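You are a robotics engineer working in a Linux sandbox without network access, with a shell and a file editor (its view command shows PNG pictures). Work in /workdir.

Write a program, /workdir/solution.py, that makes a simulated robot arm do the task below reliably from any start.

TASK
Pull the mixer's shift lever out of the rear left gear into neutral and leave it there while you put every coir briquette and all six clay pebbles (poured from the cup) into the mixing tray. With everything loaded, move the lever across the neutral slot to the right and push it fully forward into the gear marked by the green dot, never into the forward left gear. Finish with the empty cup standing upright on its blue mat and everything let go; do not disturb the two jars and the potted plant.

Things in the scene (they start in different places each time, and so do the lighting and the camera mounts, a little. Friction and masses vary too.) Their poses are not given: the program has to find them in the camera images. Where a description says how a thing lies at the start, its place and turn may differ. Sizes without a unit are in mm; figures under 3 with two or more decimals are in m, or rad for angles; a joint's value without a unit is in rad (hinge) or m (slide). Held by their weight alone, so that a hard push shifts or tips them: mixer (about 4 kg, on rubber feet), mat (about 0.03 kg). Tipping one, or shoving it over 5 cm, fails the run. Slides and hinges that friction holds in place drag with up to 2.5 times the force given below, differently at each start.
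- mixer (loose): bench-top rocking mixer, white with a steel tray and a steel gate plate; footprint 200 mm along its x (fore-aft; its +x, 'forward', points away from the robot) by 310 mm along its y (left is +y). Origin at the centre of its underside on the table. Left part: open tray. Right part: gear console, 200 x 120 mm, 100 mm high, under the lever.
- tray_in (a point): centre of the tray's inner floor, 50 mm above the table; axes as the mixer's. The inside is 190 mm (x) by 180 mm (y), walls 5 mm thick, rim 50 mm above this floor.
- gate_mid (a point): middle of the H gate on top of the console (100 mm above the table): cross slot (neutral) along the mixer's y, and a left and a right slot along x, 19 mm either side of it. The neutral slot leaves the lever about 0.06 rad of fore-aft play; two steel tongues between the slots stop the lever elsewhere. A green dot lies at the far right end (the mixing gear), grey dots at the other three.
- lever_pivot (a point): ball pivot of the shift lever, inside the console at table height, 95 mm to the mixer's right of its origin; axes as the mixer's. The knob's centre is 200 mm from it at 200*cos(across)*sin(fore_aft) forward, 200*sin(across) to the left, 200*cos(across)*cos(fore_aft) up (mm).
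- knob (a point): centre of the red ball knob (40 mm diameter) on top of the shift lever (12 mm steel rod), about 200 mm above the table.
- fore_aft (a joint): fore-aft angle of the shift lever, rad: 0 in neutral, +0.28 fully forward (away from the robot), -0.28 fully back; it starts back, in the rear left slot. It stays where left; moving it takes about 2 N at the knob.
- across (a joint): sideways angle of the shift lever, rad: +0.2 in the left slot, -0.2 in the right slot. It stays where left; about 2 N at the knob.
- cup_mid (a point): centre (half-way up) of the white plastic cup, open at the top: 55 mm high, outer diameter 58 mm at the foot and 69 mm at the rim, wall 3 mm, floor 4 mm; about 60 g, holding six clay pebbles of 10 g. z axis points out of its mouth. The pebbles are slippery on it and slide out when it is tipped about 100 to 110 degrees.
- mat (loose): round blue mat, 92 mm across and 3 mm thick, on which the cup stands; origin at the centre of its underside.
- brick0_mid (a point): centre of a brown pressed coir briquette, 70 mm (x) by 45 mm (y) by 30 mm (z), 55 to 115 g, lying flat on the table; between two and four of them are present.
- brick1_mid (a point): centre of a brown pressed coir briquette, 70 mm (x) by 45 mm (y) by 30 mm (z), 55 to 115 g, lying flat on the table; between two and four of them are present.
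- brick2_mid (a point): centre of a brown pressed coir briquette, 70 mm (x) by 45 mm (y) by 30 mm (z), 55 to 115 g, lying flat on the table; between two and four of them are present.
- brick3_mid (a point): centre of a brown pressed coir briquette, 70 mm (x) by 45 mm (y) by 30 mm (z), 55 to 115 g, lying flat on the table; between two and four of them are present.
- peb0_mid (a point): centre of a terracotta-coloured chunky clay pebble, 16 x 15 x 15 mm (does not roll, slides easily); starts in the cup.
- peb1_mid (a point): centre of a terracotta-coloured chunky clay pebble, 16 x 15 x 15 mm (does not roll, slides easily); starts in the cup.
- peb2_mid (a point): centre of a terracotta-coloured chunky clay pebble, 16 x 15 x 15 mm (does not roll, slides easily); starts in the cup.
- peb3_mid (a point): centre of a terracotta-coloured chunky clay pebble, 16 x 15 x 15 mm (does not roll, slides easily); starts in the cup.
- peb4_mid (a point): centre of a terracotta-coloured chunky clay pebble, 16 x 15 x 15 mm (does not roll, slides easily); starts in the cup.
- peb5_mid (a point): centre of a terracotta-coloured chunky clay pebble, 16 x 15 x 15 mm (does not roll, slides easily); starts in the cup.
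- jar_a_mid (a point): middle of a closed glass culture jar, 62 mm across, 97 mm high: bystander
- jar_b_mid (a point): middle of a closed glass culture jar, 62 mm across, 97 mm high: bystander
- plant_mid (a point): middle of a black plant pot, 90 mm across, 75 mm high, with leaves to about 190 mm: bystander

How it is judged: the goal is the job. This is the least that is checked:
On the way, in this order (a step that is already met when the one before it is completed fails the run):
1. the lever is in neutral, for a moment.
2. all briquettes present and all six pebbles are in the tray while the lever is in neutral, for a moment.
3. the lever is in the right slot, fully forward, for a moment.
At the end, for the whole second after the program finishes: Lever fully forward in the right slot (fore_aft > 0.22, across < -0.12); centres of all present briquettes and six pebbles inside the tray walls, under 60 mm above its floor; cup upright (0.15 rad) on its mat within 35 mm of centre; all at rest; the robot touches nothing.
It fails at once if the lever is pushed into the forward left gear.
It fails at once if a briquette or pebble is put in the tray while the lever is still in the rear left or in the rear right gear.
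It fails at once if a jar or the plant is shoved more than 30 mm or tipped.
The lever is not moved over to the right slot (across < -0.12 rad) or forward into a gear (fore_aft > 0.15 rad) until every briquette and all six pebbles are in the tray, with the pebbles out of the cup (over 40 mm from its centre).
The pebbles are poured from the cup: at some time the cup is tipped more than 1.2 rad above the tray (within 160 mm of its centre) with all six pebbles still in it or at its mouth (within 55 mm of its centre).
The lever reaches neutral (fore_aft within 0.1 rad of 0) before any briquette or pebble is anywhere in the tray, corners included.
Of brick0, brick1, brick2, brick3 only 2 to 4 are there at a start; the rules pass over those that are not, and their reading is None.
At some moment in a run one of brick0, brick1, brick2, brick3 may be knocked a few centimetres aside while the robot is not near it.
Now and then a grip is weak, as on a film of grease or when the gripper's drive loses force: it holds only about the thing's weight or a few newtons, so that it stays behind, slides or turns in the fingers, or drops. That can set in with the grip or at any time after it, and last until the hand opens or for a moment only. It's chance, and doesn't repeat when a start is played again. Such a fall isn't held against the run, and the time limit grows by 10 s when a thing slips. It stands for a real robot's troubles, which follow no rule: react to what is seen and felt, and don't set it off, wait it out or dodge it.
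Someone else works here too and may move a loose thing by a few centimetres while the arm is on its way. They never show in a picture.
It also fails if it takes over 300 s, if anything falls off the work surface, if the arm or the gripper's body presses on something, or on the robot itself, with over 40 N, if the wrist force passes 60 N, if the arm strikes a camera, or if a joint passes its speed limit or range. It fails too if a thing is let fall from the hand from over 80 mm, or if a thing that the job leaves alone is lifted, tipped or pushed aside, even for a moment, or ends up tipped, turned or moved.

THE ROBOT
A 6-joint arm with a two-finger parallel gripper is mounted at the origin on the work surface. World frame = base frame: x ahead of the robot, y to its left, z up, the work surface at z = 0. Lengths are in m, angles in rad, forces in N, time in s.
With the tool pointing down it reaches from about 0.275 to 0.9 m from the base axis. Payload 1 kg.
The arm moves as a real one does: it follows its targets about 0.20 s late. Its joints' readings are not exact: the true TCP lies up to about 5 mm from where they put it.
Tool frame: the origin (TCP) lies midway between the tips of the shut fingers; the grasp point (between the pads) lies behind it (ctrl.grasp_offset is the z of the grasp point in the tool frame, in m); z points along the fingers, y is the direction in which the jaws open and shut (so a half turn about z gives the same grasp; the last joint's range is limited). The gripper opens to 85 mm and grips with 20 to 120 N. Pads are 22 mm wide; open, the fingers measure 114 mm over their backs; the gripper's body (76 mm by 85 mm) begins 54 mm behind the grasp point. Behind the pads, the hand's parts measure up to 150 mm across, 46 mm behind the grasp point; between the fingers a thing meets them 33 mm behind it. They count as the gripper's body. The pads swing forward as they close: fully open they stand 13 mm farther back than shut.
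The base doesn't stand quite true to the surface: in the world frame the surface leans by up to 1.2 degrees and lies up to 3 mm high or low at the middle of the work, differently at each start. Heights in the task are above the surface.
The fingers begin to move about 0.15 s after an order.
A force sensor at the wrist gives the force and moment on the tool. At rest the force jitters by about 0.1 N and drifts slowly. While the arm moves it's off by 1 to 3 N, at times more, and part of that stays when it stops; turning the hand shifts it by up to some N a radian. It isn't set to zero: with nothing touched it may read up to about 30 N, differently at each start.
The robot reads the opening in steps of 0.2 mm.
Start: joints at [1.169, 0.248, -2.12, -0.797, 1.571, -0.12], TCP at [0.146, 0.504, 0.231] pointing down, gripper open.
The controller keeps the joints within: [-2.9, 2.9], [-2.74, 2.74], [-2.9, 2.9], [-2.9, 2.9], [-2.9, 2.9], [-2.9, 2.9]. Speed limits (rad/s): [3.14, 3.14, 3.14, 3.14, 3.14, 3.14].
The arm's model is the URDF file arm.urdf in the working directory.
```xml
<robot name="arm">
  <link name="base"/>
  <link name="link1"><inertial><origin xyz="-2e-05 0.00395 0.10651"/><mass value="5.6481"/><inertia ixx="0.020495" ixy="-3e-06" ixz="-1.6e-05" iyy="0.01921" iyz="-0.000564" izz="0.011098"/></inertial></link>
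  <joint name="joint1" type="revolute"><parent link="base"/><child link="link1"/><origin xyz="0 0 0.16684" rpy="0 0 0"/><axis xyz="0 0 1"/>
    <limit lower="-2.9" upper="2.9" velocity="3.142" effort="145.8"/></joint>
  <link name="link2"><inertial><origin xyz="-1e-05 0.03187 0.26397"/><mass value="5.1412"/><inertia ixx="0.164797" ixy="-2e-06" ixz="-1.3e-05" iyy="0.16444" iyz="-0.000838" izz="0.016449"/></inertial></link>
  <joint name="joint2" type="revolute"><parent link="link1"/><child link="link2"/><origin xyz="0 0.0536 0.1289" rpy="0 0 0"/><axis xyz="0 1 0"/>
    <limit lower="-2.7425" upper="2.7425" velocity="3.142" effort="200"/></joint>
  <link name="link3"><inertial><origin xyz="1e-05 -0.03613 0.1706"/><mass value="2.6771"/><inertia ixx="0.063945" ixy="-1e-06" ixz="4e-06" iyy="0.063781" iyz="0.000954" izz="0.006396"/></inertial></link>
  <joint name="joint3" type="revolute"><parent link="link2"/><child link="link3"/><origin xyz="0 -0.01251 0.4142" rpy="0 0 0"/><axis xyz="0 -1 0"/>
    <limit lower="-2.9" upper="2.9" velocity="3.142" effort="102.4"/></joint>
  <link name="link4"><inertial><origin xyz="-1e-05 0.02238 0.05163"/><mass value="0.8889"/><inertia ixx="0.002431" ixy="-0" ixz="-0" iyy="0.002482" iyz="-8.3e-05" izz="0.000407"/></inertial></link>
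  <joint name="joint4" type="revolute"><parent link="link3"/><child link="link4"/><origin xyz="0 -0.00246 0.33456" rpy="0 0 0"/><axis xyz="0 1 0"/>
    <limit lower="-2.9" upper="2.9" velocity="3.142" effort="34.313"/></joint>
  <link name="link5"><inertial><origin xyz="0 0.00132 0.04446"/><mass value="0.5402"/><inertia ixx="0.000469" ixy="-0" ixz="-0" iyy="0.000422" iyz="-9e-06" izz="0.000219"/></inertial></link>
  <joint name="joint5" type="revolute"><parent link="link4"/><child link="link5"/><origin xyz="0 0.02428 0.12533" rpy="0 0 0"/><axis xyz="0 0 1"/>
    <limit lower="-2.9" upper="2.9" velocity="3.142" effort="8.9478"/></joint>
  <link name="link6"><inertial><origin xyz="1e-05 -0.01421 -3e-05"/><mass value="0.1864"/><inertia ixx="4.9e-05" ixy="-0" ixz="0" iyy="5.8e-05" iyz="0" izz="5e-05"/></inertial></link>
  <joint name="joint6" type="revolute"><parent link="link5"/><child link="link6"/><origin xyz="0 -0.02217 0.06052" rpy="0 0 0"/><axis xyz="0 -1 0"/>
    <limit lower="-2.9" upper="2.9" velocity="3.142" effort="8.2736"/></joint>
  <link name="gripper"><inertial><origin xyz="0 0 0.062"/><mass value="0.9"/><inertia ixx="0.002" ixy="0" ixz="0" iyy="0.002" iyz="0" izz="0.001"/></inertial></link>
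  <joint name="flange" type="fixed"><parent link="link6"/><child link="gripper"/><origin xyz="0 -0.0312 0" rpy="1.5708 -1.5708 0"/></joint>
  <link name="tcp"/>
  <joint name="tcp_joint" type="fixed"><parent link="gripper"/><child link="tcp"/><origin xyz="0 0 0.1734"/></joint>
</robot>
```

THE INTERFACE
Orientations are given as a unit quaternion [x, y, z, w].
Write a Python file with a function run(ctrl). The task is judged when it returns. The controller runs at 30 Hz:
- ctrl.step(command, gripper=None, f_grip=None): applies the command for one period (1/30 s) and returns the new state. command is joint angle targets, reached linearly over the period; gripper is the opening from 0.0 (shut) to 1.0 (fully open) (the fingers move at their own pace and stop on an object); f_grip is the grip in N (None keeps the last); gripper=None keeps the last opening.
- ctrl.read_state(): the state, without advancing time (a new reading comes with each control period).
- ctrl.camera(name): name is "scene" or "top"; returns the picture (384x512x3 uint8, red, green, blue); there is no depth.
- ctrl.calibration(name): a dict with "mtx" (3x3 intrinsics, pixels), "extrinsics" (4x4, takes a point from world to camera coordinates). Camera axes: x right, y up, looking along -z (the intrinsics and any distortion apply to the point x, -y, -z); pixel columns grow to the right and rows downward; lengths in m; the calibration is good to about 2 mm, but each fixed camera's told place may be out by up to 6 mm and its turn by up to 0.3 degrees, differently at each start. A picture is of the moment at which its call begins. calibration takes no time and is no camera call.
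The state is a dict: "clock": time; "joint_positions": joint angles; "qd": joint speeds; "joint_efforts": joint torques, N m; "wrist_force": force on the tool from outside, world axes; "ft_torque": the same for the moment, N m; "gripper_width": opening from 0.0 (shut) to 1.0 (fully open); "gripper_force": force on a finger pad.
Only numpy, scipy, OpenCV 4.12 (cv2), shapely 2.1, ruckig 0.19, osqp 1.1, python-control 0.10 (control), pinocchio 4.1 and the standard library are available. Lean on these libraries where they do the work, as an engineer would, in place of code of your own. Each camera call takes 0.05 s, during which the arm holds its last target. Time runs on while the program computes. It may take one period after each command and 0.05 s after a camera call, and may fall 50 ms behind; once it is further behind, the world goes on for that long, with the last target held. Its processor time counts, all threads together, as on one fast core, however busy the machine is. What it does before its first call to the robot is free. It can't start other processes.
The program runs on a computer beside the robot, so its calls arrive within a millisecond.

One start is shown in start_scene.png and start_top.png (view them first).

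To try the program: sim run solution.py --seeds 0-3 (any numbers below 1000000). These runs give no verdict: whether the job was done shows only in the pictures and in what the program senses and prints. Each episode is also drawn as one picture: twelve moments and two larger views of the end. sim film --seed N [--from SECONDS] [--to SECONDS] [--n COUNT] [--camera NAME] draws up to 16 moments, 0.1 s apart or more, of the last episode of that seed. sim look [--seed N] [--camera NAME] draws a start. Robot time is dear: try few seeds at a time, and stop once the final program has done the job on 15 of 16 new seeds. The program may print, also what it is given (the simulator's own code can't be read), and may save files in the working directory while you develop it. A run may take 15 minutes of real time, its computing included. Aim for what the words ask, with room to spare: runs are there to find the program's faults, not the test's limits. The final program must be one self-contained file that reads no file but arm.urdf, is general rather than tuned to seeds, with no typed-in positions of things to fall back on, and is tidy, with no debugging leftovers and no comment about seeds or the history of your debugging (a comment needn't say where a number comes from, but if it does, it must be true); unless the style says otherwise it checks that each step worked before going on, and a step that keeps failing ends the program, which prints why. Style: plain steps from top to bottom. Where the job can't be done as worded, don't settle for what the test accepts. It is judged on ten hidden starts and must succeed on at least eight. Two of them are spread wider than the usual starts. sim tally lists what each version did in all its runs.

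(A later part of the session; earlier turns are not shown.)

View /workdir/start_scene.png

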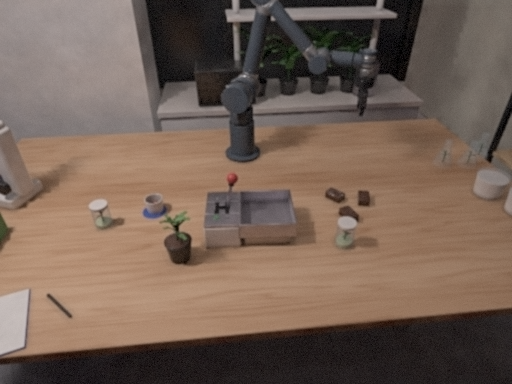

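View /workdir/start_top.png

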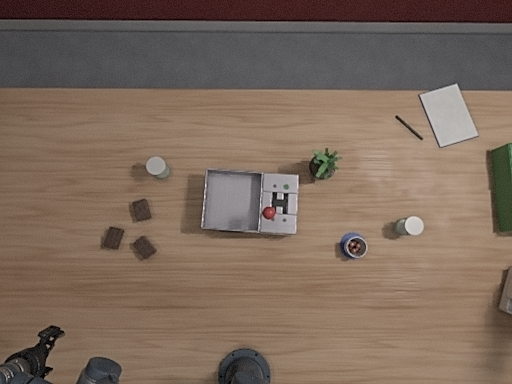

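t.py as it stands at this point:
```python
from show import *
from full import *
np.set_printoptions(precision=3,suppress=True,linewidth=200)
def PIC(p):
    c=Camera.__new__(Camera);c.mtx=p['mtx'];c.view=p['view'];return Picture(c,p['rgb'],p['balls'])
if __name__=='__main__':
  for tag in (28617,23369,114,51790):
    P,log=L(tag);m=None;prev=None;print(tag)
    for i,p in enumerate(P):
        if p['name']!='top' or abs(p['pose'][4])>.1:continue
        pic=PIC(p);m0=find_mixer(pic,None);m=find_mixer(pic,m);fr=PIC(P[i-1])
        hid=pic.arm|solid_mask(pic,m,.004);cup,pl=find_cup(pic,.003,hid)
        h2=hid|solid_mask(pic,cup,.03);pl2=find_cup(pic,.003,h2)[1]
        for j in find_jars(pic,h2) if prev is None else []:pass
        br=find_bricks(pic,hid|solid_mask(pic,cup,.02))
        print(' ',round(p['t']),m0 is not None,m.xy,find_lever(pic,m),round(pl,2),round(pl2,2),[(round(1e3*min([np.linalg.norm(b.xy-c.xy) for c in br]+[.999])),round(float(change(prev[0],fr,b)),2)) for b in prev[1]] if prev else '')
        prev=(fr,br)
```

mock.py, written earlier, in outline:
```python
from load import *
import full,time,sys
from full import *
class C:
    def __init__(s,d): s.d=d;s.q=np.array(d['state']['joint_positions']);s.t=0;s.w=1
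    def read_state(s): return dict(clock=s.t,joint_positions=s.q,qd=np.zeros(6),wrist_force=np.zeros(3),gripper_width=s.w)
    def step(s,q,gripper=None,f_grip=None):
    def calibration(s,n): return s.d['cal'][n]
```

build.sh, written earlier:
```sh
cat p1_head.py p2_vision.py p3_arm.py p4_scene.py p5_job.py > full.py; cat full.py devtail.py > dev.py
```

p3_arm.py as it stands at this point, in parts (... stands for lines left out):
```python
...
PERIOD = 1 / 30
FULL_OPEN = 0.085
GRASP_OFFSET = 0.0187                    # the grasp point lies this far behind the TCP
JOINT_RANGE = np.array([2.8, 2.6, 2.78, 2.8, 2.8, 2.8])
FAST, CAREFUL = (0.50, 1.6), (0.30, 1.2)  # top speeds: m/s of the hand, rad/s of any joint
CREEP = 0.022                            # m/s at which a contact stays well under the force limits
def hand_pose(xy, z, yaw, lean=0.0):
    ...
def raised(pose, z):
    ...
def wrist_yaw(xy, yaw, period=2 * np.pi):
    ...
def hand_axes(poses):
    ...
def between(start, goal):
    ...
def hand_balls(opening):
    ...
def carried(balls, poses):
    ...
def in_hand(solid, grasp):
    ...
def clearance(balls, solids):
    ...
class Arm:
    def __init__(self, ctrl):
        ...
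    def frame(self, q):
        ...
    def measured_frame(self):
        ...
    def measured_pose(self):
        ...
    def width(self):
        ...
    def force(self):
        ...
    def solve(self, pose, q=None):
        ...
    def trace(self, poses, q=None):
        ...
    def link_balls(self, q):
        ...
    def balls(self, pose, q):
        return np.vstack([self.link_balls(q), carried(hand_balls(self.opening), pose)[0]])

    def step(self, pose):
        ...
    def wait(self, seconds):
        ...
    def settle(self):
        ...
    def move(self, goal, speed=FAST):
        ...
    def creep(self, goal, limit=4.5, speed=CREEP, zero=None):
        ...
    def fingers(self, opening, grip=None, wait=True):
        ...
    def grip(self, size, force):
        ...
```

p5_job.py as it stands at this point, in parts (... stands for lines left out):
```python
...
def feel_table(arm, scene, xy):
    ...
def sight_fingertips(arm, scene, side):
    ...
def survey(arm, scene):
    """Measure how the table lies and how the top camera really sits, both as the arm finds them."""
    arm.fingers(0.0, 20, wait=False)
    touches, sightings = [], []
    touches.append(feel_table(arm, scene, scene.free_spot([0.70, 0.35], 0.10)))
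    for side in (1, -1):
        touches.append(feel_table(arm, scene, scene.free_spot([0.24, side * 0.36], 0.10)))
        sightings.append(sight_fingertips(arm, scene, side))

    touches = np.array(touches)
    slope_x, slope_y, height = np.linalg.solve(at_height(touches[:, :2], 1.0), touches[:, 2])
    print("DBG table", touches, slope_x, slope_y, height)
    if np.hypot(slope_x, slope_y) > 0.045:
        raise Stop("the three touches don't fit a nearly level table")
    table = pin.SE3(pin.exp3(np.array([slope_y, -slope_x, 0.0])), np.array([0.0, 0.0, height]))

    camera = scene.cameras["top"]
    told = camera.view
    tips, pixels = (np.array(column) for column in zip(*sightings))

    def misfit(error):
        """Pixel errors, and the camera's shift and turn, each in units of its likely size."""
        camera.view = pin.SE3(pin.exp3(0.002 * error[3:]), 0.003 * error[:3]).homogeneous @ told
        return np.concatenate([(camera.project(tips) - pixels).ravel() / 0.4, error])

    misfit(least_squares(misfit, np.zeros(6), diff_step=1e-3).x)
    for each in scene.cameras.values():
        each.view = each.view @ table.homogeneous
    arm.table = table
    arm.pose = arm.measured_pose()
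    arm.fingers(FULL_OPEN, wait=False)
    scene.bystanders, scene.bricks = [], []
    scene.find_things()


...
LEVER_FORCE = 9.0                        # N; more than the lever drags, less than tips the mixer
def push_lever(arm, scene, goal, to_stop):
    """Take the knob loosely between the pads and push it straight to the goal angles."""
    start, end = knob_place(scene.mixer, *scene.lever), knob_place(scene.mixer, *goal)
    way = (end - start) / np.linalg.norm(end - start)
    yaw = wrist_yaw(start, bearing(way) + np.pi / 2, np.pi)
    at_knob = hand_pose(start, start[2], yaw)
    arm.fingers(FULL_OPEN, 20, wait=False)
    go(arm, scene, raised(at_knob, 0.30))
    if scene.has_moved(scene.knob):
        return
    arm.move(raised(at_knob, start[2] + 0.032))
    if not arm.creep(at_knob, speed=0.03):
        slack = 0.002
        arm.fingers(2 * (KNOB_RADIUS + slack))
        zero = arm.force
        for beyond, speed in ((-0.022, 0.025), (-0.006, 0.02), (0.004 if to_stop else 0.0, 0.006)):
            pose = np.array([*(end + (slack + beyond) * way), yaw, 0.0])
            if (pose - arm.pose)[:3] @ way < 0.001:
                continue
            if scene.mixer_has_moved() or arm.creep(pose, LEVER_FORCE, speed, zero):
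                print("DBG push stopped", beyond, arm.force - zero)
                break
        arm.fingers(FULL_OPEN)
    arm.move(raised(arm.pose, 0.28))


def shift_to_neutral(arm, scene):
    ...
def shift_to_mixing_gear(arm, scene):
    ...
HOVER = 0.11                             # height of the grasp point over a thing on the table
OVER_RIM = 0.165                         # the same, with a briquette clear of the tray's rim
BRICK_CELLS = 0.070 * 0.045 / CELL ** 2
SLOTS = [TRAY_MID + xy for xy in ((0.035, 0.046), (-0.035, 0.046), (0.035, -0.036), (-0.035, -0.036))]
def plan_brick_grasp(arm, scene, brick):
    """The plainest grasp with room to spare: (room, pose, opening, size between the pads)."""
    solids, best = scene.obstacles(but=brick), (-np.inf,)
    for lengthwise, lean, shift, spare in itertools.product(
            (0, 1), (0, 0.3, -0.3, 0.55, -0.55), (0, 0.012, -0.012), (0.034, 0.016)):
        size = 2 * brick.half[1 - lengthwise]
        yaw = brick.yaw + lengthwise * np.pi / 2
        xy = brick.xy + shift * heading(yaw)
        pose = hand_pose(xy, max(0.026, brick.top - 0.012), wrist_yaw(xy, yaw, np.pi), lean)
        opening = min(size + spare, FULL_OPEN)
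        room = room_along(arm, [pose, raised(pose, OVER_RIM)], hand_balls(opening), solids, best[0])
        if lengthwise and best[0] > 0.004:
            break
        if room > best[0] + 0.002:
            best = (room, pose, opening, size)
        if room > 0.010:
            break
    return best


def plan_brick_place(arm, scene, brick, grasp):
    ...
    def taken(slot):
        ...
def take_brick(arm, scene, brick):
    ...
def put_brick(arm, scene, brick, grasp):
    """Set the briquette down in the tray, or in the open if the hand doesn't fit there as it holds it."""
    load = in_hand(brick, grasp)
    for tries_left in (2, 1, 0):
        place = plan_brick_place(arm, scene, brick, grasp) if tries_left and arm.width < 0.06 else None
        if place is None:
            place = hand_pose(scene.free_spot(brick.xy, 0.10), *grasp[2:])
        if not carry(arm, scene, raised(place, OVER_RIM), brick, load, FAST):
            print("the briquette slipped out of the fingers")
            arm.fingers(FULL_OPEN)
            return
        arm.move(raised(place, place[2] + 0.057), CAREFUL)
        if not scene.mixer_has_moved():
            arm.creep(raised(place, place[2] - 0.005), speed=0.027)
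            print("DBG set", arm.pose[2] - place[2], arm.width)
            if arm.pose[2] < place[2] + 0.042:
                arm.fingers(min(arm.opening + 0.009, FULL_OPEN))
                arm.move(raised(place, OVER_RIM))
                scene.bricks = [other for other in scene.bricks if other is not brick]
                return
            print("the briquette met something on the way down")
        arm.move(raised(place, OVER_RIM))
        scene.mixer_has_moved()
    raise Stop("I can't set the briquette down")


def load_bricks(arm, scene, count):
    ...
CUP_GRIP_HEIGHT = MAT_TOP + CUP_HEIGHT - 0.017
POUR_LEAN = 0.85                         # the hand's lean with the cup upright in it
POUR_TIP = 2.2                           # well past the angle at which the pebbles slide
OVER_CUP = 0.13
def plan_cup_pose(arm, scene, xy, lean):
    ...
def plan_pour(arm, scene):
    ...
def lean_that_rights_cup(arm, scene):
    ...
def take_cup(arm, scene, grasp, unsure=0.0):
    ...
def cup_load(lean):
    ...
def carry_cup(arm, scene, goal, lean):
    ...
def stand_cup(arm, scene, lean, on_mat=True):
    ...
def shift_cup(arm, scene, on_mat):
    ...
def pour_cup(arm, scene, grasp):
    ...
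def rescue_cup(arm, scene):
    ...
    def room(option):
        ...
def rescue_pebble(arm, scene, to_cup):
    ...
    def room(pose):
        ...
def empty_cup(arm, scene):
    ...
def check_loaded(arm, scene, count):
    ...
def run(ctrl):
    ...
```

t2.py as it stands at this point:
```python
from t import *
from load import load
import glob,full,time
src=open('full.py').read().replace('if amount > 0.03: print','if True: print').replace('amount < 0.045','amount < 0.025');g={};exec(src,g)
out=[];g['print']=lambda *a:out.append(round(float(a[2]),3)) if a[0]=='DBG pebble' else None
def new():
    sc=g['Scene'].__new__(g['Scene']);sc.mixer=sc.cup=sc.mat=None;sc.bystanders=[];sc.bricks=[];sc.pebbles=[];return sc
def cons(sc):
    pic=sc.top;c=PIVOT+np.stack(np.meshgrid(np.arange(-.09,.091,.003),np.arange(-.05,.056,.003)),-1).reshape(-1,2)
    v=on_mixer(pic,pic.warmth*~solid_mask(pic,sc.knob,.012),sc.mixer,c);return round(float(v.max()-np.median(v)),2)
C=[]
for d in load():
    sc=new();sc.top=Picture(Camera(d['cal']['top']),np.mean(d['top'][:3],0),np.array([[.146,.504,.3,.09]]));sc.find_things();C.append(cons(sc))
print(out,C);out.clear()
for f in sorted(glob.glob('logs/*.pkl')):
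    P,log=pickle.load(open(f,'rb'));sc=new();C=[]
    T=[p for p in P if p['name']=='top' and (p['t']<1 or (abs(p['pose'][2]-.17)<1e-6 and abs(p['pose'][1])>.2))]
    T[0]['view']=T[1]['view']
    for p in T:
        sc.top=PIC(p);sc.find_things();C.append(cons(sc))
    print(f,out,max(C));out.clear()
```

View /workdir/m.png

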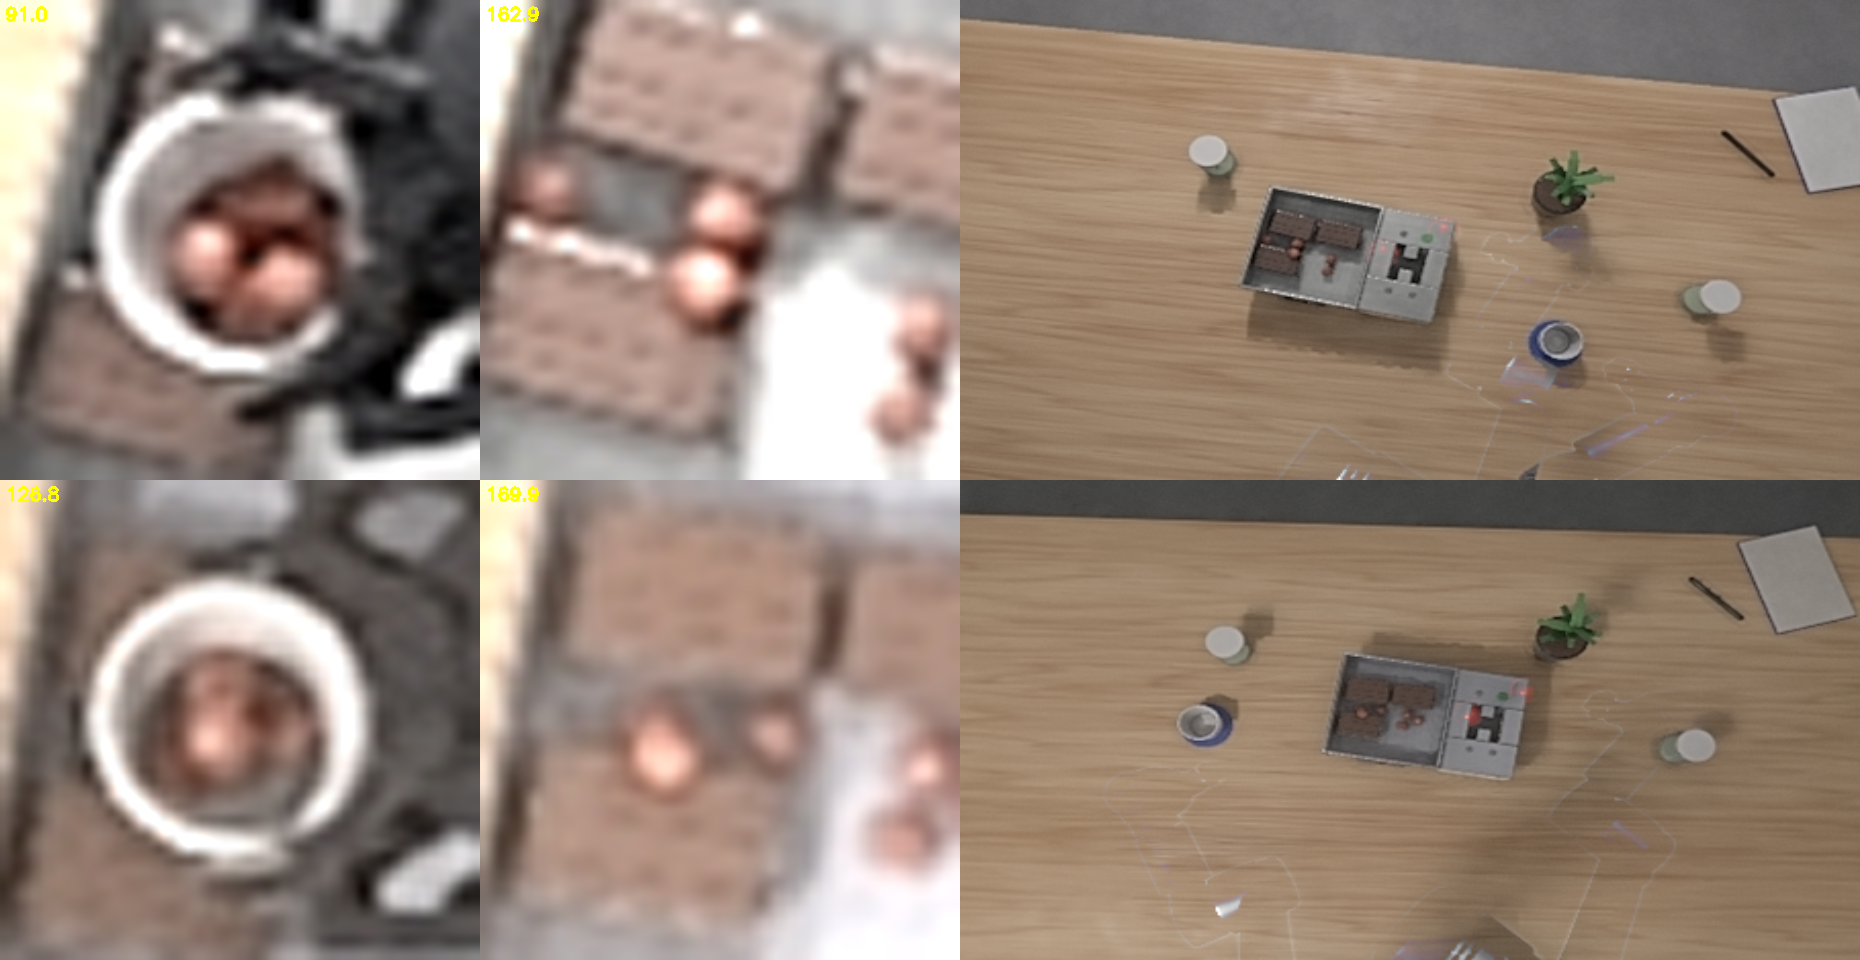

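```bash
cd /workdir; python - <<'E'
s=open('p3_arm.py').read()
s=s.replace("""        return np.vstack([self.link_balls(q), carried(hand_balls(self.opening), pose)[0]])""","""        \"\"\"Balls that cover the arm, the hand and whatever it may hold.\"\"\"
        return np.vstack([self.link_balls(q), carried(hand_balls(self.opening), pose)[0], [*pose[:3], 0.042]])""")
open('p3_arm.py','w').write(s)
s=open('p5_job.py').read()
s=s.replace("scene.obstacles(but=brick), (-np.inf,)","scene.obstacles(but=brick), (-np.inf, None, None, None)")
open('p5_job.py','w').write(s)
E
sh build.sh; cat > t2.py <<'E'
from t import *
import glob
for f in sorted(glob.glob('logs/*.pkl')):
    P,log=pickle.load(open(f,'rb'));m=None;o=[]
    for p in P:
        if p['name']!='top':continue
        if abs(p['pose'][2]-.17)<1e-6:pic=PIC(p);m=(m and follow_mixer(pic,m)) or find_mixer(pic)
        elif abs(p['pose'][4]-.85)<.01:
            p['balls']=np.vstack([p['balls'],[*p['pose'][:3],.042]]);m2=follow_mixer(PIC(p),m);o.append(m2 and round(1e3*np.linalg.norm(m2.xy-m.xy)))
    print(o,end=' ')
E
python t2.py; echo
cat > stress.py <<'E'
from mock import *
import sys
full.print=lambda *a:None
D=load()[0]
def one(seed):
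    r=np.random.default_rng(seed);c=C(D);arm=Arm(c);sc=Scene(c,arm);sc.look=lambda:None
    sc.mixer=Solid(np.array([r.uniform(.44,.69),r.uniform(-.14,.14)]),.1,MIXER_HALF,r.uniform(-.35,.35));sc.lever=np.array([-.25,.19]);sc.load=np.zeros((0,2))
    placed=[]
    def put(lo,hi,rad,side=False):
        while 1:
            xy=r.uniform(lo,hi)*[1,r.choice([-1,1]) if side else 1]
            if sc.mixer.gap_in_plan(xy)>rad+.018 and all(np.linalg.norm(xy-p)>rad+q+.012 for p,q in placed):placed.append((xy,rad));return xy
    j=[put([.63,.2],[.8,.42],.035),put([.48,-.6],[.62,-.45],.035)];p=put([.66,-.4],[.88,-.12],.06)
    sc.bystanders=[Solid(x,JAR_TOP,radius=.036) for x in j]+[Solid(p,POT_TOP,radius=.05),Solid(p,LEAF_TOP,radius=LEAF_RADIUS,bottom=POT_TOP)]
    xy=put([.3,.22],[.66,.52],.05,1);sc.cup=Solid(xy,.058,radius=CUP_RIM);sc.mat=Solid(xy,.003,radius=.046)
    sc.bricks=[Solid(put([.3,.22],[.66,.52],.04,1),.03,(.035,.0225),r.uniform(0,3.14)) for k in range(4)]
    out=[];stage='survey'
    def setw(w):arm.opening=w;c.w=w/.085;arm.wait(.04)
    try:
      setw(0)
      for w,s in(([.7,.35],0),([.24,.36],1),([.24,-.36],-1)):
        xy=sc.free_spot(w,.1);go(arm,sc,hand_pose(xy,.14,bearing(xy)))
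        if s==0 and xy[0]<.4:out.append(f'short base {xy}')
        if s:xy=sc.free_spot(w,.09);go(arm,sc,hand_pose(xy,.14,bearing(xy)+s*1.3,.9))
      def lever(g):
        setw(.085);look_from_beside(arm,sc);a,b=knob_place(sc.mixer,*sc.lever),knob_place(sc.mixer,*g);y=wrist_yaw(a,bearing(b-a)+np.pi/2,np.pi)
        go(arm,sc,hand_pose(a,.3,y));arm.move(hand_pose(a,a[2],y));arm.move(hand_pose(b,b[2],y))
        rm=clearance(arm.balls(arm.pose,arm.q)[13:-1],sc.bystanders)
        if rm<.01:out.append(f'lever near plant {rm:.3f}')
        arm.move(raised(arm.pose,.28));sc.lever=np.array(g)
      stage='lever';lever((0,.19));stage='brick'
      for k in range(8):
        if not sc.bricks:break
        b=max(sc.bricks,key=lambda b:min(.06,*(s.gap_in_plan(b.xy) for s in sc.obstacles(b))))
        look_from_beside(arm,sc,b);room,g,op,size=plan_brick_grasp(arm,sc,b)
        if room<.002:out.append(f'NO GRASP {room:.3f} '+str(np.array([s.gap_in_plan(b.xy) for s in sc.obstacles(b)]).round(2)));sc.bricks=[x for x in sc.bricks if x is not b];continue
        setw(op);go(arm,sc,raised(g,HOVER));arm.move(g);arm.move(raised(g,.086));setw(size)
        p=plan_brick_place(arm,sc,b,g) if size<.06 else None;tray=p is not None
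        if not tray:p=hand_pose(sc.free_spot(b.xy,.1),*g[2:]);out.append('aside%d'%(size*1e3))
        carry(arm,sc,raised(p,OVER_RIM),b,in_hand(b,g),FAST);arm.move(p);arm.move(raised(p,OVER_RIM))
        if tray:sc.load=np.vstack([sc.load,sc.mixer.local(p[:2])+r.uniform(-1,1,(350,2))*[.022,.035]]);sc.bricks=[x for x in sc.bricks if x is not b]
        else:b.xy=p[:2]
      stage='cup';look_from_beside(arm,sc,sc.cup);g=plan_cup_pose(arm,sc,sc.cup.xy,POUR_LEAN)
      if g is None:
        out.append('cup aside');g=plan_cup_pose(arm,sc,sc.cup.xy,0.)
        if g is None:raise Stop('no cup grasp')
        sc.cup.xy=sc.free_spot(sc.mat.xy,.14);g=plan_cup_pose(arm,sc,sc.cup.xy,POUR_LEAN)
      setw(.085);go(arm,sc,raised(g,.128));arm.move(g);arm.move(raised(g,.066));setw(.066);stage='pour'
      P=plan_pour(arm,sc);carry_cup(arm,sc,P[0],POUR_LEAN)
      for p in (P[1],P[2],P[1],P[0]):arm.move(p)
      stage='back';carry_cup(arm,sc,raised(g,.081),POUR_LEAN);setw(.085);arm.move(raised(g,.13))
      stage='lever2';lever((0,-.2));lever((.28,-.2));look_from_beside(arm,sc)
    except Stop as e:out.append(f'STOP {stage} {e}')
    return f'{seed} {sc.mixer.xy} {sc.mixer.yaw:.2f} cup {sc.cup.xy} '+' '.join(out) if out else None
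if __name__=='__main__':
    import multiprocessing as mp
    for x in mp.Pool(4).imap(one,range(160)):
        if x:print(x)
E
OMP_NUM_THREADS=1 python stress.py
```

```text
[1, 0] [None, None] [1, 1] [None, None] [None, None] [None, None] [1, 1, 1] [1, 1] [None, None, None] [1, 1] [None, None] [None, None, None] 
17 [ 0.651 -0.095] 0.04 cup [0.517 0.245] lever near plant -0.005
18 [0.54  0.061] -0.15 cup [0.344 0.314] short base [0.2   0.375]
19 [0.545 0.119] -0.16 cup [ 0.457 -0.343] short base [0.335 0.39 ]
26 [ 0.563 -0.074] -0.30 cup [0.363 0.372] lever near plant 0.009
27 [ 0.614 -0.052] -0.27 cup [ 0.425 -0.465] aside70 cup aside
56 [ 0.622 -0.135] 0.34 cup [0.514 0.483] aside70
92 [ 0.59  -0.119] -0.10 cup [0.546 0.318] lever near plant 0.008
148 [0.599 0.014] 0.17 cup [ 0.532 -0.403] aside70
```

```bash
cd /workdir; python - <<'E'
s=open('p5_job.py').read()
s=s.replace("scene.free_spot([0.70, 0.35], 0.10)))","scene.free_spot([2.0, 0.5], 0.10)))     # as far ahead as there is room")
s=s.replace("""                break
        arm.fingers(FULL_OPEN)
    arm.move(raised(arm.pose, 0.28))""","""                break
        arm.fingers(2 * KNOB_RADIUS + 0.018)
    arm.move(raised(arm.pose, 0.28))""")
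open('p5_job.py','w').write(s)
E
sed -i 's/(\[.7,.35\],0)/([2,.5],0)/; s/xy\[0\]<.4:/xy[0]<.48:/' stress.py; sh build.sh; OMP_NUM_THREADS=1 python stress.py
python - <<'E'
import re
s=open('/workdir/full.py').read()
s=''.join(l for l in s.splitlines(True) if 'DBG' not in l)
open('/workdir/solution.py','w').write(s)
E
cat solution.py | sed -n 1,520p
```

```text
4 [0.676 0.003] 0.33 cup [0.584 0.515] short base [0.455 0.585]
17 [ 0.651 -0.095] 0.04 cup [0.517 0.245] lever near plant -0.005
26 [ 0.563 -0.074] -0.30 cup [0.363 0.372] lever near plant 0.009
27 [ 0.614 -0.052] -0.27 cup [ 0.425 -0.465] aside70 cup aside
56 [ 0.622 -0.135] 0.34 cup [0.514 0.483] aside70
87 [0.583 0.079] -0.23 cup [0.408 0.498] short base [0.425 0.33 ]
92 [ 0.59  -0.119] -0.10 cup [0.546 0.318] lever near plant 0.008
148 [0.599 0.014] 0.17 cup [ 0.532 -0.403] aside70
"""Load the rocking mixer and shift it into the mixing gear.

The job is spelled out in run() at the end of the file. Above it are, in order: the cameras,
the model of the scene, the arm, the clearance checks, and the steps of the job.

Places are given in the table's frame (the base frame, tilted onto the surface once the fingers
have felt it). A hand pose is (x, y, z, yaw, lean): the grasp point, the direction towards which
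the hand's body leans, and how far it leans from upright. The jaws always close horizontally,
at right angles to yaw.
"""
import itertools
from dataclasses import dataclass

import cv2
import numpy as np
import pinocchio as pin
import ruckig
import shapely
from scipy import ndimage
from scipy.optimize import least_squares, minimize
from scipy.spatial.transform import Rotation

cv2.setNumThreads(1)

# The things (m, rad)
MIXER_HALF = np.array([0.100, 0.155])
MIXER_TOP = 0.100
TRAY_MID = np.array([0.0, 0.060])        # in the mixer's frame
TRAY_HALF = np.array([0.095, 0.090])
TRAY_FLOOR = 0.050
PIVOT = np.array([0.0, -0.095])          # in the mixer's frame
GREEN_DOT = np.array([0.055, -0.114])   # in the mixer's frame, measured in the pictures
LEVER_LENGTH, KNOB_RADIUS = 0.200, 0.020
GEAR_FORE, GEAR_ACROSS = 0.28, 0.20
BRICK_LIES = [(0.070, 0.045, 0.030), (0.070, 0.030, 0.045), (0.045, 0.030, 0.070)]
PEBBLE = 0.016
CUP_HEIGHT, CUP_RIM, CUP_FOOT = 0.055, 0.0345, 0.029
MAT_RADIUS, MAT_TOP = 0.046, 0.003
JAR_RADIUS, JAR_TOP = 0.031, 0.097
POT_RADIUS, POT_TOP = 0.045, 0.075
LEAF_RADIUS, LEAF_TOP = 0.064, 0.195

# The plan view: the part of the table that is searched, and its cell size
PLAN_LOW, PLAN_HIGH, CELL = np.array([0.14, -0.72]), np.array([0.95, 0.72]), 0.003
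PLAN_XY = np.stack(np.meshgrid(*[np.arange(a, b, CELL) for a, b in zip(PLAN_LOW, PLAN_HIGH)],
                               indexing="ij"), -1)


class Stop(Exception):
    """The job can't go on; the message says why."""


def turn(angle):
    """2-D rotation matrix."""
    c, s = np.cos(angle), np.sin(angle)
    return np.array([[c, -s], [s, c]])


def heading(angle):
    return np.array([np.cos(angle), np.sin(angle)])


def bearing(xy):
    return np.arctan2(xy[1], xy[0])


def wrap(angle, period=2 * np.pi):
    return (angle + period / 2) % period - period / 2


def at_height(xy, z):
    xy = np.asarray(xy, float)
    return np.concatenate([xy, np.full(xy.shape[:-1] + (1,), z)], -1)


def circle(radius, count=32):
    return radius * heading(np.linspace(0, 2 * np.pi, count, endpoint=False)).T


@dataclass
class Solid:
    """An upright box with rounded corners; with no half sizes it is a cylinder."""
    xy: np.ndarray
    top: float
    half: tuple = (0.0, 0.0)
    yaw: float = 0.0
    radius: float = 0.0
    bottom: float = -0.05

    def local(self, xy):
        return (xy - self.xy) @ turn(self.yaw)

    def place(self, local_xy):
        return self.xy + np.asarray(local_xy) @ turn(self.yaw).T

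    def gap_in_plan(self, xy):
        d = np.abs(self.local(xy)) - self.half
        outside = np.hypot(np.maximum(d[..., 0], 0), np.maximum(d[..., 1], 0))
        return outside + np.minimum(np.maximum(d[..., 0], d[..., 1]), 0) - self.radius

    def gap(self, points):
        side = self.gap_in_plan(points[..., :2])
        over = np.maximum(points[..., 2] - self.top, self.bottom - points[..., 2])
        return np.hypot(np.maximum(side, 0), np.maximum(over, 0)) + np.minimum(np.maximum(side, over), 0)


# ---------------------------------------------------------------------------------- cameras

class Camera:
    """Pinhole camera; `view` takes points to the camera's axes (x right, y down, z ahead)."""

    def __init__(self, calibration):
        self.mtx = np.array(calibration["mtx"], float)
        self.view = np.diag([1.0, -1.0, -1.0, 1.0]) @ np.array(calibration["extrinsics"], float)

    @property
    def centre(self):
        return np.linalg.inv(self.view)[:3, 3]

    def project(self, points):
        p = (points @ self.view[:3, :3].T + self.view[:3, 3]) @ self.mtx.T
        return p[..., :2] / p[..., 2:]

    def ray(self, pixel):
        d = self.view[:3, :3].T @ np.linalg.solve(self.mtx, [*pixel, 1.0])
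        return d / np.linalg.norm(d)

    def sample(self, image, points):
        uv = self.project(points)
        return ndimage.map_coordinates(image, [uv[..., 1], uv[..., 0]], order=1, mode="nearest")

    def plan(self, image, z):
        """The image laid out on the plan view's cells, true for things at height z."""
        cells = np.array([[0, CELL, PLAN_LOW[0]], [CELL, 0, PLAN_LOW[1]], [0, 0, z], [0, 0, 1]])
        return cv2.warpPerspective(image.astype(np.float32), self.mtx @ self.view[:3] @ cells,
                                   PLAN_XY.shape[1::-1], flags=cv2.INTER_LINEAR | cv2.WARP_INVERSE_MAP)

    def outline(self, shape, points):
        """Mask of the points' convex hull."""
        hull = cv2.convexHull(np.round(16 * self.project(points)).astype(np.int32))
        return cv2.fillConvexPoly(np.zeros(shape, np.uint8), hull, 1, shift=4) > 0

    def cover(self, shape, balls):
        """Mask of what lies behind the balls (x, y, z, radius)."""
        mask = np.zeros(shape, np.uint8)
        depth = balls[:, :3] @ self.view[2, :3] + self.view[2, 3]
        for uv, radius in zip(self.project(balls[:, :3]), self.mtx[0, 0] * balls[:, 3] / depth):
            cv2.circle(mask, (int(uv[0]), int(uv[1])), int(radius) + 4, 1, -1)
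        return mask > 0


class Picture:
    """A picture split into colour measures that shadows hardly change."""

    def __init__(self, camera, rgb, arm_balls):
        self.camera = camera
        rgb = np.asarray(rgb, np.float32)
        self.luma = rgb @ np.float32([0.299, 0.587, 0.114])
        self.arm = camera.cover(self.luma.shape, arm_balls)
        r, g, b = cv2.split(cv2.GaussianBlur(rgb, (0, 0), 0.7))
        self.level = cv2.GaussianBlur(self.luma, (0, 0), 1.6) + 3    # the camera blurs colour alike
        self.chroma = r - b
        self.warmth = self.chroma / self.level
        self.red = (r - np.maximum(g, b)) / self.level
        self.green = (g - np.maximum(r, b)) / self.level
        self.blue = (b - np.maximum(r, g)) / self.level
        table = at_height(PLAN_XY[::8, ::8], 0.0)
        hue = (g - b) / np.maximum(self.chroma, 4)
        self.wood_warmth = np.median(camera.sample(self.warmth, table))
        self.wood_luma = np.median(camera.sample(self.luma, table))
        wood_hue = np.median(camera.sample(hue, table))
        self.brown = wood_hue - hue                                  # 0 on wood, more on coir
        self.tint = wood_hue * self.chroma - (g - b)                 # the same, but 0 on grey too
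        self.grey = np.clip(1 - self.warmth / self.wood_warmth, 0, 1)
        self.white = self.grey * np.clip(1 - (np.maximum(self.blue, self.green) - 0.03) / 0.08, 0, 1)

    def shows(self, points):
        """Share of the points that the arm doesn't hide."""
        return 1 - self.camera.sample(self.arm.view(np.uint8), points).mean()


def disc(radius, inner=0.0):
    """Averaging kernel for the plan view: a disc, or a ring from `inner` outward."""
    n = int(radius / CELL) + 1
    r = CELL * np.hypot(*np.mgrid[-n:n + 1, -n:n + 1])
    kernel = np.clip((radius - r) / CELL + 0.5, 0, 1) * np.clip((r - inner) / CELL + 0.5 + (inner == 0), 0, 1)
    return (kernel / kernel.sum()).astype(np.float32)


def average(plan, kernel):
    return cv2.filter2D(plan, -1, kernel)


def peak(score):
    cell = np.unravel_index(np.argmax(score), score.shape)
    return PLAN_XY[cell], score[cell]


def climb(score, start, steps):
    """The nearest maximum of score()."""
    simplex = np.vstack([np.zeros(len(start)), np.eye(len(start))])
    best = minimize(lambda u: -score(start + u * steps), simplex[0], method="Nelder-Mead",
                    options={"initial_simplex": simplex, "xatol": 0.05, "fatol": np.inf})
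    return start + best.x * steps, -best.fun


def solid_mask(pic, solid, margin):
    """Mask of the solid, grown by the margin."""
    corners = np.array([[1, 1], [1, -1], [-1, 1], [-1, -1]]) * solid.half
    xy = solid.place((corners[:, None] + circle(solid.radius + margin, 12)).reshape(-1, 2))
    return pic.camera.outline(pic.luma.shape, np.vstack([at_height(xy, max(solid.bottom, 0)),
                                                         at_height(xy, solid.top)]))


def find_knob(pic, mixer):
    """Pixel at the middle of the red knob, or None."""
    reach = [knob_place(mixer, a * GEAR_FORE, b * GEAR_ACROSS) for a in (-1.1, 1.1) for b in (-1.1, 1.1)]
    redness = cv2.GaussianBlur(pic.red, (0, 0), 2.0) * pic.camera.outline(pic.red.shape, np.array(reach))
    v, u = np.unravel_index(np.argmax(redness), redness.shape)
    if redness[v, u] < 0.45:
        return None
    rows, cols = np.indices(redness.shape)
    spot = np.hypot(rows - v, cols - u) < 11
    weight = spot * np.clip(pic.tint / pic.tint[spot].max() - 0.25, 0, 0.25)
    return np.array(ndimage.center_of_mass(weight))[::-1]


EDGE_NORMALS = np.repeat([[1, 0], [-1, 0], [0, 1], [0, -1]], 20, 0)
EDGE = (EDGE_NORMALS + np.tile(np.linspace(-0.88, 0.88, 20), 4)[:, None] * np.abs(EDGE_NORMALS[:, ::-1])) * MIXER_HALF


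def on_mixer(pic, image, mixer, xy):
    """The image's values at places on the mixer's top."""
    return pic.camera.sample(image, at_height(mixer.place(xy), MIXER_TOP))


def steel_to_wood(pic, mixer):
    """How much greyer it is just inside the mixer's outline than just outside, all the way round."""
    pairs = np.array([EDGE - 0.008 * EDGE_NORMALS, EDGE + 0.008 * EDGE_NORMALS])
    inside, outside = on_mixer(pic, pic.grey, mixer, pairs)
    return (inside - outside) * ~on_mixer(pic, pic.arm.view(np.uint8), mixer, pairs).any(0)


def find_mixer(pic):
    """The mixer, by its green dot, its outer edges and its dark gate; None unless they all agree."""
    on_steel = average(pic.camera.plan(pic.grey * ~pic.arm, MIXER_TOP), disc(0.03, 0.012)) > 0.7
    green = pic.camera.plan(np.maximum(pic.green, -0.05), MIXER_TOP)
    spots = (average(green, disc(0.007)) - average(green, disc(0.022, 0.016))) * on_steel
    for _ in range(4):
        dot, _ = peak(spots)
        spots[np.linalg.norm(PLAN_XY - dot, axis=-1) < 0.03] = 0
        mixer = fit_mixer(pic, [Solid(dot - turn(yaw) @ GREEN_DOT, MIXER_TOP, MIXER_HALF, yaw)
                                for yaw in np.arange(-1.2, 1.2, 0.02)])
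        if mixer:
            gate = on_mixer(pic, pic.luma, mixer, PIVOT + [[0, y] for y in (-0.019, 0, 0.019)])
            plate = on_mixer(pic, pic.luma, mixer, PIVOT + circle(0.05, 12))
            if gate.min() < 0.7 * np.median(plate):
                return mixer
    return None


def follow_mixer(pic, last):
    """The mixer, which may have been shifted a little, from those of its edges that the arm doesn't hide."""
    shifts = itertools.product(np.arange(-0.048, 0.049, 0.008), repeat=2)
    return fit_mixer(pic, [Solid(last.xy + shift, MIXER_TOP, MIXER_HALF, last.yaw) for shift in shifts])


def fit_mixer(pic, guesses):
    """Fit the best of the guesses to the mixer's outer edges; None unless they fit."""
    mixer = max(guesses, key=lambda guess: steel_to_wood(pic, guess).sum())
    lines = EDGE[:, None] + EDGE_NORMALS[:, None] * np.arange(-0.012, 0.0121, 0.0005)[:, None]
    for _ in range(2):
        rise = ndimage.gaussian_filter1d(on_mixer(pic, pic.chroma, mixer, lines), 4, axis=1, order=1)
        found = mixer.place(lines[np.arange(len(EDGE)), rise.argmax(1)])
        wall_shows = ((mixer.local(pic.camera.centre[:2]) - EDGE) * EDGE_NORMALS).sum(1) > 0
        use = ~on_mixer(pic, pic.arm.view(np.uint8), mixer, lines).any(1) & ~wall_shows
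        if min(use[:40].sum(), use[40:].sum()) < 6:
            return None

        def misses(p):
            return (((found - p[:2]) @ turn(p[2]) - EDGE) * EDGE_NORMALS).sum(1)

        fit = least_squares(lambda p: misses(p)[use], [*mixer.xy, mixer.yaw], loss="cauchy", f_scale=0.0015).x
        mixer = Solid(fit[:2], MIXER_TOP, MIXER_HALF, fit[2])
    good = (np.abs(misses(fit)) < 0.003) & (steel_to_wood(pic, mixer) > 0.2)
    return mixer if all(good[side][use[side]].mean() > 0.6 for side in (slice(0, 40), slice(40, 80))) else None


def knob_place(mixer, fore_aft, across):
    offset = LEVER_LENGTH * np.array([np.cos(across) * np.sin(fore_aft), np.sin(across)])
    return at_height(mixer.place(PIVOT + offset), LEVER_LENGTH * np.cos(across) * np.cos(fore_aft))


def find_lever(pic, mixer):
    """(fore_aft, across) of the lever, or None if the knob is hidden."""
    pixel = find_knob(pic, mixer)
    if pixel is None:
        return None
    angles = least_squares(lambda a: pic.camera.project(knob_place(mixer, *a)) - pixel, [0.0, 0.0]).x
    knob = knob_place(mixer, *angles)
    in_gate = np.all(np.abs(angles) < np.array([GEAR_FORE, GEAR_ACROSS]) + 0.05)
    return angles if in_gate and pic.shows(knob + at_height(circle(KNOB_RADIUS), 0)) > 0.9 else None


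def find_mat(pic, hidden):
    """Centre of the blue mat, whose edge shows even with the cup on it; None if hidden."""
    blue = pic.camera.plan(np.clip(pic.blue - 0.03, 0, 0.08) / 0.08 * ~hidden, MAT_TOP)
    spot, amount = peak(average(blue, disc(MAT_RADIUS)))
    if amount < 0.04:
        return None
    rings = np.array([circle(MAT_RADIUS + d, 48) for d in (-0.004, 0.004)])

    def edge(centre):
        inner, outer = pic.camera.sample(pic.chroma, at_height(centre + rings, MAT_TOP))
        return np.mean((outer - inner) * np.clip(0.3 - inner / 20, 0, 1))

    start = max(np.vstack([spot, spot + circle(0.007, 6), spot + circle(0.014, 12)]), key=edge)
    return climb(edge, start, np.full(2, 0.003))[0]


RIM_PLAIN = 0.095    # least contrast of a rim that counts as seen


def fit_rim(pic, near, z):
    """The cup's level rim at height z within 15 mm of a place: its centre, and its contrast."""
    rings = np.array([circle(r, 48) for r in (0.027, 0.033, 0.039)])

    def contrast(centre):
        inner, rim, outer = pic.camera.sample(pic.luma, at_height(centre + rings, z)) + 1
        return np.mean(0.6 * np.clip(1 - inner / rim, -0.1, 0.25) + 0.4 * np.clip(1 - outer / rim, -0.1, 0.25))

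    start = max(near + np.array(list(itertools.product(np.arange(-0.015, 0.016, 0.003), repeat=2))), key=contrast)
    return climb(contrast, start, np.full(2, 0.001))


def find_cup(pic, hidden):
    """The cup standing on the table or its mat, by its white wall and thin rim; None if there is none."""
    z = MAT_TOP + CUP_HEIGHT
    white = pic.camera.plan(pic.white * ~hidden, z) * (np.linalg.norm(PLAN_XY, axis=-1) < 0.9)
    wall = average(white, disc(0.034, 0.024)) - 0.5 * average(white, disc(0.06, 0.045))
    fits = []
    for _ in range(4):
        near, whiteness = peak(wall)
        wall[np.linalg.norm(PLAN_XY - near, axis=-1) < 0.05] = 0
        if whiteness > 0.3:
            fits.append(fit_rim(pic, near, z))
    xy, contrast = max(fits, key=lambda fit: fit[1], default=(None, 0.0))
    return Solid(xy, z, radius=CUP_RIM) if contrast > RIM_PLAIN else None


def fit_lying_cup(pic, near, z):
    """A cup on its side with its middle at height z: (x, y, direction of its mouth), and its contrast."""
    ends = ((CUP_HEIGHT / 2, CUP_RIM), (-CUP_HEIGHT / 2, CUP_FOOT))
    shape = np.vstack([np.insert(circle(radius, 16), 0, along, axis=1) for along, radius in ends])
    shine = pic.white * pic.luma

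    def contrast(p):
        points = np.column_stack([p[:2] + shape[:, :2] @ turn(p[2]).T, z + shape[:, 2]])
        outline = shapely.MultiPoint(pic.camera.project(points)).convex_hull.exterior
        edge = shapely.get_coordinates(shapely.line_interpolate_point(outline, np.arange(48) / 48, normalized=True))
        outward = (edge - edge.mean(0)) / np.linalg.norm(edge - edge.mean(0), axis=1, keepdims=True)

        def step(image, reach):
            inside, outside = (ndimage.map_coordinates(image, (edge + d * outward).T[::-1], order=1)
                               for d in (-reach, reach))
            return np.clip((inside - outside) / pic.wood_luma, -0.3, 0.3)

        return np.mean(np.abs(step(pic.luma, 0.8)) + step(shine, 2.5)) / 2

    return max((climb(contrast, np.array([*near, mouth]), np.array([0.004, 0.004, 0.2]))
                for mouth in np.arange(8) * np.pi / 4), key=lambda fit: fit[1])


def find_fallen_cup(pic, mixer, hidden):
    """A cup lying on the table, or lying or standing in the tray; None if there is none.

    Returns the cup and the direction of its mouth (None if it stands).
    """
    tray = Solid(mixer.place(TRAY_MID), 0, TRAY_HALF - 0.025, mixer.yaw).gap_in_plan(PLAN_XY) < 0
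    table = np.linalg.norm(PLAN_XY, axis=-1) < 0.85
    finds = []
    for base, region, mask in ((0.0, table, hidden), (TRAY_FLOOR, tray, pic.arm)):
        shine = pic.camera.plan(pic.white * pic.luma / pic.wood_luma * ~mask, base + CUP_RIM)
        near, amount = peak((average(shine, disc(0.03)) - 0.5 * average(shine, disc(0.055, 0.045))) * region)
        if amount < 0.3:
            continue
        xy, contrast = fit_rim(pic, near, base + CUP_HEIGHT)
        if contrast > 1.4 * RIM_PLAIN:
            return Solid(xy, base + CUP_HEIGHT, radius=CUP_RIM, bottom=base), None
        (x, y, mouth), contrast = fit_lying_cup(pic, near, base + CUP_RIM)
        if contrast > 0.15:
            finds.append((contrast, Solid(np.array([x, y]), base + 2 * CUP_RIM, radius=CUP_RIM, bottom=base), mouth))
    return max(finds, key=lambda find: find[0])[1:] if finds else None


def find_jars(pic, hidden):
    """The two jars, by their round white lids."""
    lid = pic.camera.plan(pic.grey * np.clip(pic.level / pic.wood_luma, 0, 1.3) * ~hidden, JAR_TOP)
    score = average(lid, disc(JAR_RADIUS)) - average(lid, disc(0.055, JAR_RADIUS + 0.002))
    jars = []
    for _ in range(2):
        xy, plainness = peak(score)
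        if plainness < 0.3:
            raise Stop("I can't find both jars, so I can't keep clear of them")
        jars.append(Solid(xy, JAR_TOP, radius=JAR_RADIUS + 0.005))
        score[jars[-1].gap_in_plan(PLAN_XY) < 0.03] = 0
    return jars


def find_plant(pic, hidden):
    """The pot, dark or leafy all over, and the room its leaves take."""
    leafy = (pic.green > 0.1) & (pic.level < pic.wood_luma) & ~hidden
    dark = (pic.luma < 0.6 * pic.wood_luma) & ~hidden
    leaves, amount = peak(average(pic.camera.plan(leafy, 0.14), disc(0.05)))
    if amount < 0.1:
        raise Stop("I can't find the plant, so I can't keep clear of it")
    score = average(pic.camera.plan(leafy | dark, POT_TOP), disc(POT_RADIUS)) \
        + average(pic.camera.plan(dark & ~leafy, POT_TOP), disc(POT_RADIUS, 0.03))
    pot, _ = peak(score * (np.linalg.norm(PLAN_XY - leaves, axis=-1) < 0.04))
    return [Solid(pot, POT_TOP, radius=POT_RADIUS + 0.005),
            Solid((pot + leaves) / 2, LEAF_TOP, radius=LEAF_RADIUS, bottom=POT_TOP)]


def find_bricks(pic, hidden):
    """The briquettes on the table: dark brown patches, each fitted with a rectangle."""
    cam = pic.camera
    brown = np.clip(pic.brown, 0, 0.25) * (pic.grey < 0.8) * ~hidden
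    left = cam.plan(brown, 0.025) * (np.linalg.norm(PLAN_XY, axis=-1) < 0.9)
    tint, luma = cam.plan(brown * pic.chroma, 0.025), cam.plan(pic.luma, 0.025)
    bricks = []
    for _ in range(8):
        xy, depth = peak(average(left, disc(0.018)))
        if depth < 0.06:
            break
        distance = np.linalg.norm(PLAN_XY - xy, axis=-1)
        near, core = distance < 0.07, distance < 0.012
        if np.median(luma[core]) > 0.9 * np.percentile(luma[near], 80):
            left[distance < 0.025] = 0
            continue
        cells = PLAN_XY[near]
        value = np.minimum(tint[near] / tint[core].mean(), 1) * (left[near] > 0) - 0.5

        def overlap(p, size):
            gap = Solid(p[:2], 0, np.array(size[:2]) / 2, p[2]).gap_in_plan(cells)
            return value @ np.clip(0.5 - gap / 0.008, 0, 1)

        yaw = max(np.arange(0, np.pi, np.pi / 8), key=lambda a: overlap([*xy, a], BRICK_LIES[0]))
        (x, y, yaw), _ = climb(lambda p: overlap(p, BRICK_LIES[0]), np.array([*xy, yaw]),
                               np.array([0.005, 0.005, 0.15]))
        length, width, height = size = max(BRICK_LIES, key=lambda lie: overlap([x, y, yaw], lie))
        patch = Solid(np.array([x, y]), 0.025, (length / 2, width / 2), yaw)
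        left[(patch.gap_in_plan(PLAN_XY) < 0.008) | core] = 0
        if overlap([x, y, yaw], size) > 40:
            sight = at_height(patch.xy, patch.top) - cam.centre
            seen_at = cam.centre + sight * (0.85 * height - cam.centre[2]) / sight[2]
            bricks.append(Solid(seen_at[:2], height, patch.half, yaw))
    return bricks


def find_pebbles(pic, hidden):
    """Spilt pebbles: small dark spots on the table that are redder than the wood."""
    tint = pic.camera.plan(pic.tint / pic.level, PEBBLE / 2)
    shade = pic.camera.plan(np.log(pic.luma + 10), PEBBLE / 2)
    spot, surround = disc(PEBBLE / 2), disc(0.03, 0.022)
    bare = average(pic.camera.plan(hidden, PEBBLE / 2), disc(0.01)) < 0.05
    dark = average(shade, spot) < average(shade, surround) - 0.05
    score = average(tint, spot) * (bare & dark & (np.linalg.norm(PLAN_XY, axis=-1) < 0.85))
    pebbles = []
    for _ in range(6):
        xy, amount = peak(score)
        if amount < 0.031:
            break
        pebbles.append(Solid(xy, PEBBLE, (PEBBLE / 2, PEBBLE / 2)))
        score[np.linalg.norm(PLAN_XY - xy, axis=-1) < PEBBLE] = 0
    return pebbles


def find_load(pic, mixer):
    """The places in the tray (mixer's frame, one per cell) that something covers."""
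    cells = TRAY_MID + np.stack(np.meshgrid(*[np.arange(0.006 - h, h - 0.005, CELL) for h in TRAY_HALF]), -1)
    points = at_height(mixer.place(cells.reshape(-1, 2)), TRAY_FLOOR + 0.025)
    warmth = pic.camera.sample(pic.warmth, points)
    return cells.reshape(-1, 2)[warmth > np.percentile(warmth, 10) + 0.13]


def console_is_bare(pic, mixer, knob):
    """Whether nothing brown or terracotta lies on top of the console."""
    cells = PIVOT + list(itertools.product(np.arange(-0.09, 0.091, CELL), np.arange(-0.05, 0.056, CELL)))
    warmth = on_mixer(pic, pic.warmth * ~solid_mask(pic, knob, 0.012), mixer, cells)
    return warmth.max() < np.median(warmth) + 0.22


def pebble_tint(pic, cup):
    """How strongly the reddest spot inside the cup stands out from its white."""
    inside = at_height(cup.xy + np.vstack([circle(r, 16) for r in np.arange(0, 0.025, 0.004)]), cup.top - 0.005)
    return pic.camera.sample(pic.red, inside).max()


def find_fingertips(pic, corners):
    """Pixel shift from where the shut fingertips (a box with these corners) should show to where they do."""
    expected = pic.camera.project(corners)
    tip = expected[:4].mean(0)
    origin = np.round(tip).astype(int) - 16
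    chroma = pic.chroma[origin[1]:origin[1] + 33, origin[0]:origin[0] + 33]
    hull = cv2.convexHull(np.round(8 * (expected - origin + 0.5) - 0.5).astype(np.int32))
    fine = cv2.fillConvexPoly(np.zeros((264, 264), np.float32), hull, 1)
    shape = cv2.GaussianBlur(cv2.resize(fine, (33, 33), interpolation=cv2.INTER_AREA), (0, 0), 1.8)
    rows, cols = np.nonzero(np.hypot(*np.mgrid[-16:17, -16:17]) < 7.5)

    def likeness(shift):
        seen = ndimage.map_coordinates(chroma, [rows + shift[1], cols + shift[0]], order=1)
        return -np.corrcoef(seen, shape[rows, cols])[0, 1]

    start = max(itertools.product(np.arange(-5.0, 5.1), repeat=2), key=likeness)
    return climb(likeness, np.array(start), np.full(2, 0.5))


def change(before, now, solid):
    """Share of a thing's surroundings whose colour differs between two pictures."""
    mask = solid_mask(now, solid, 0.008) & ~before.arm & ~now.arm
```

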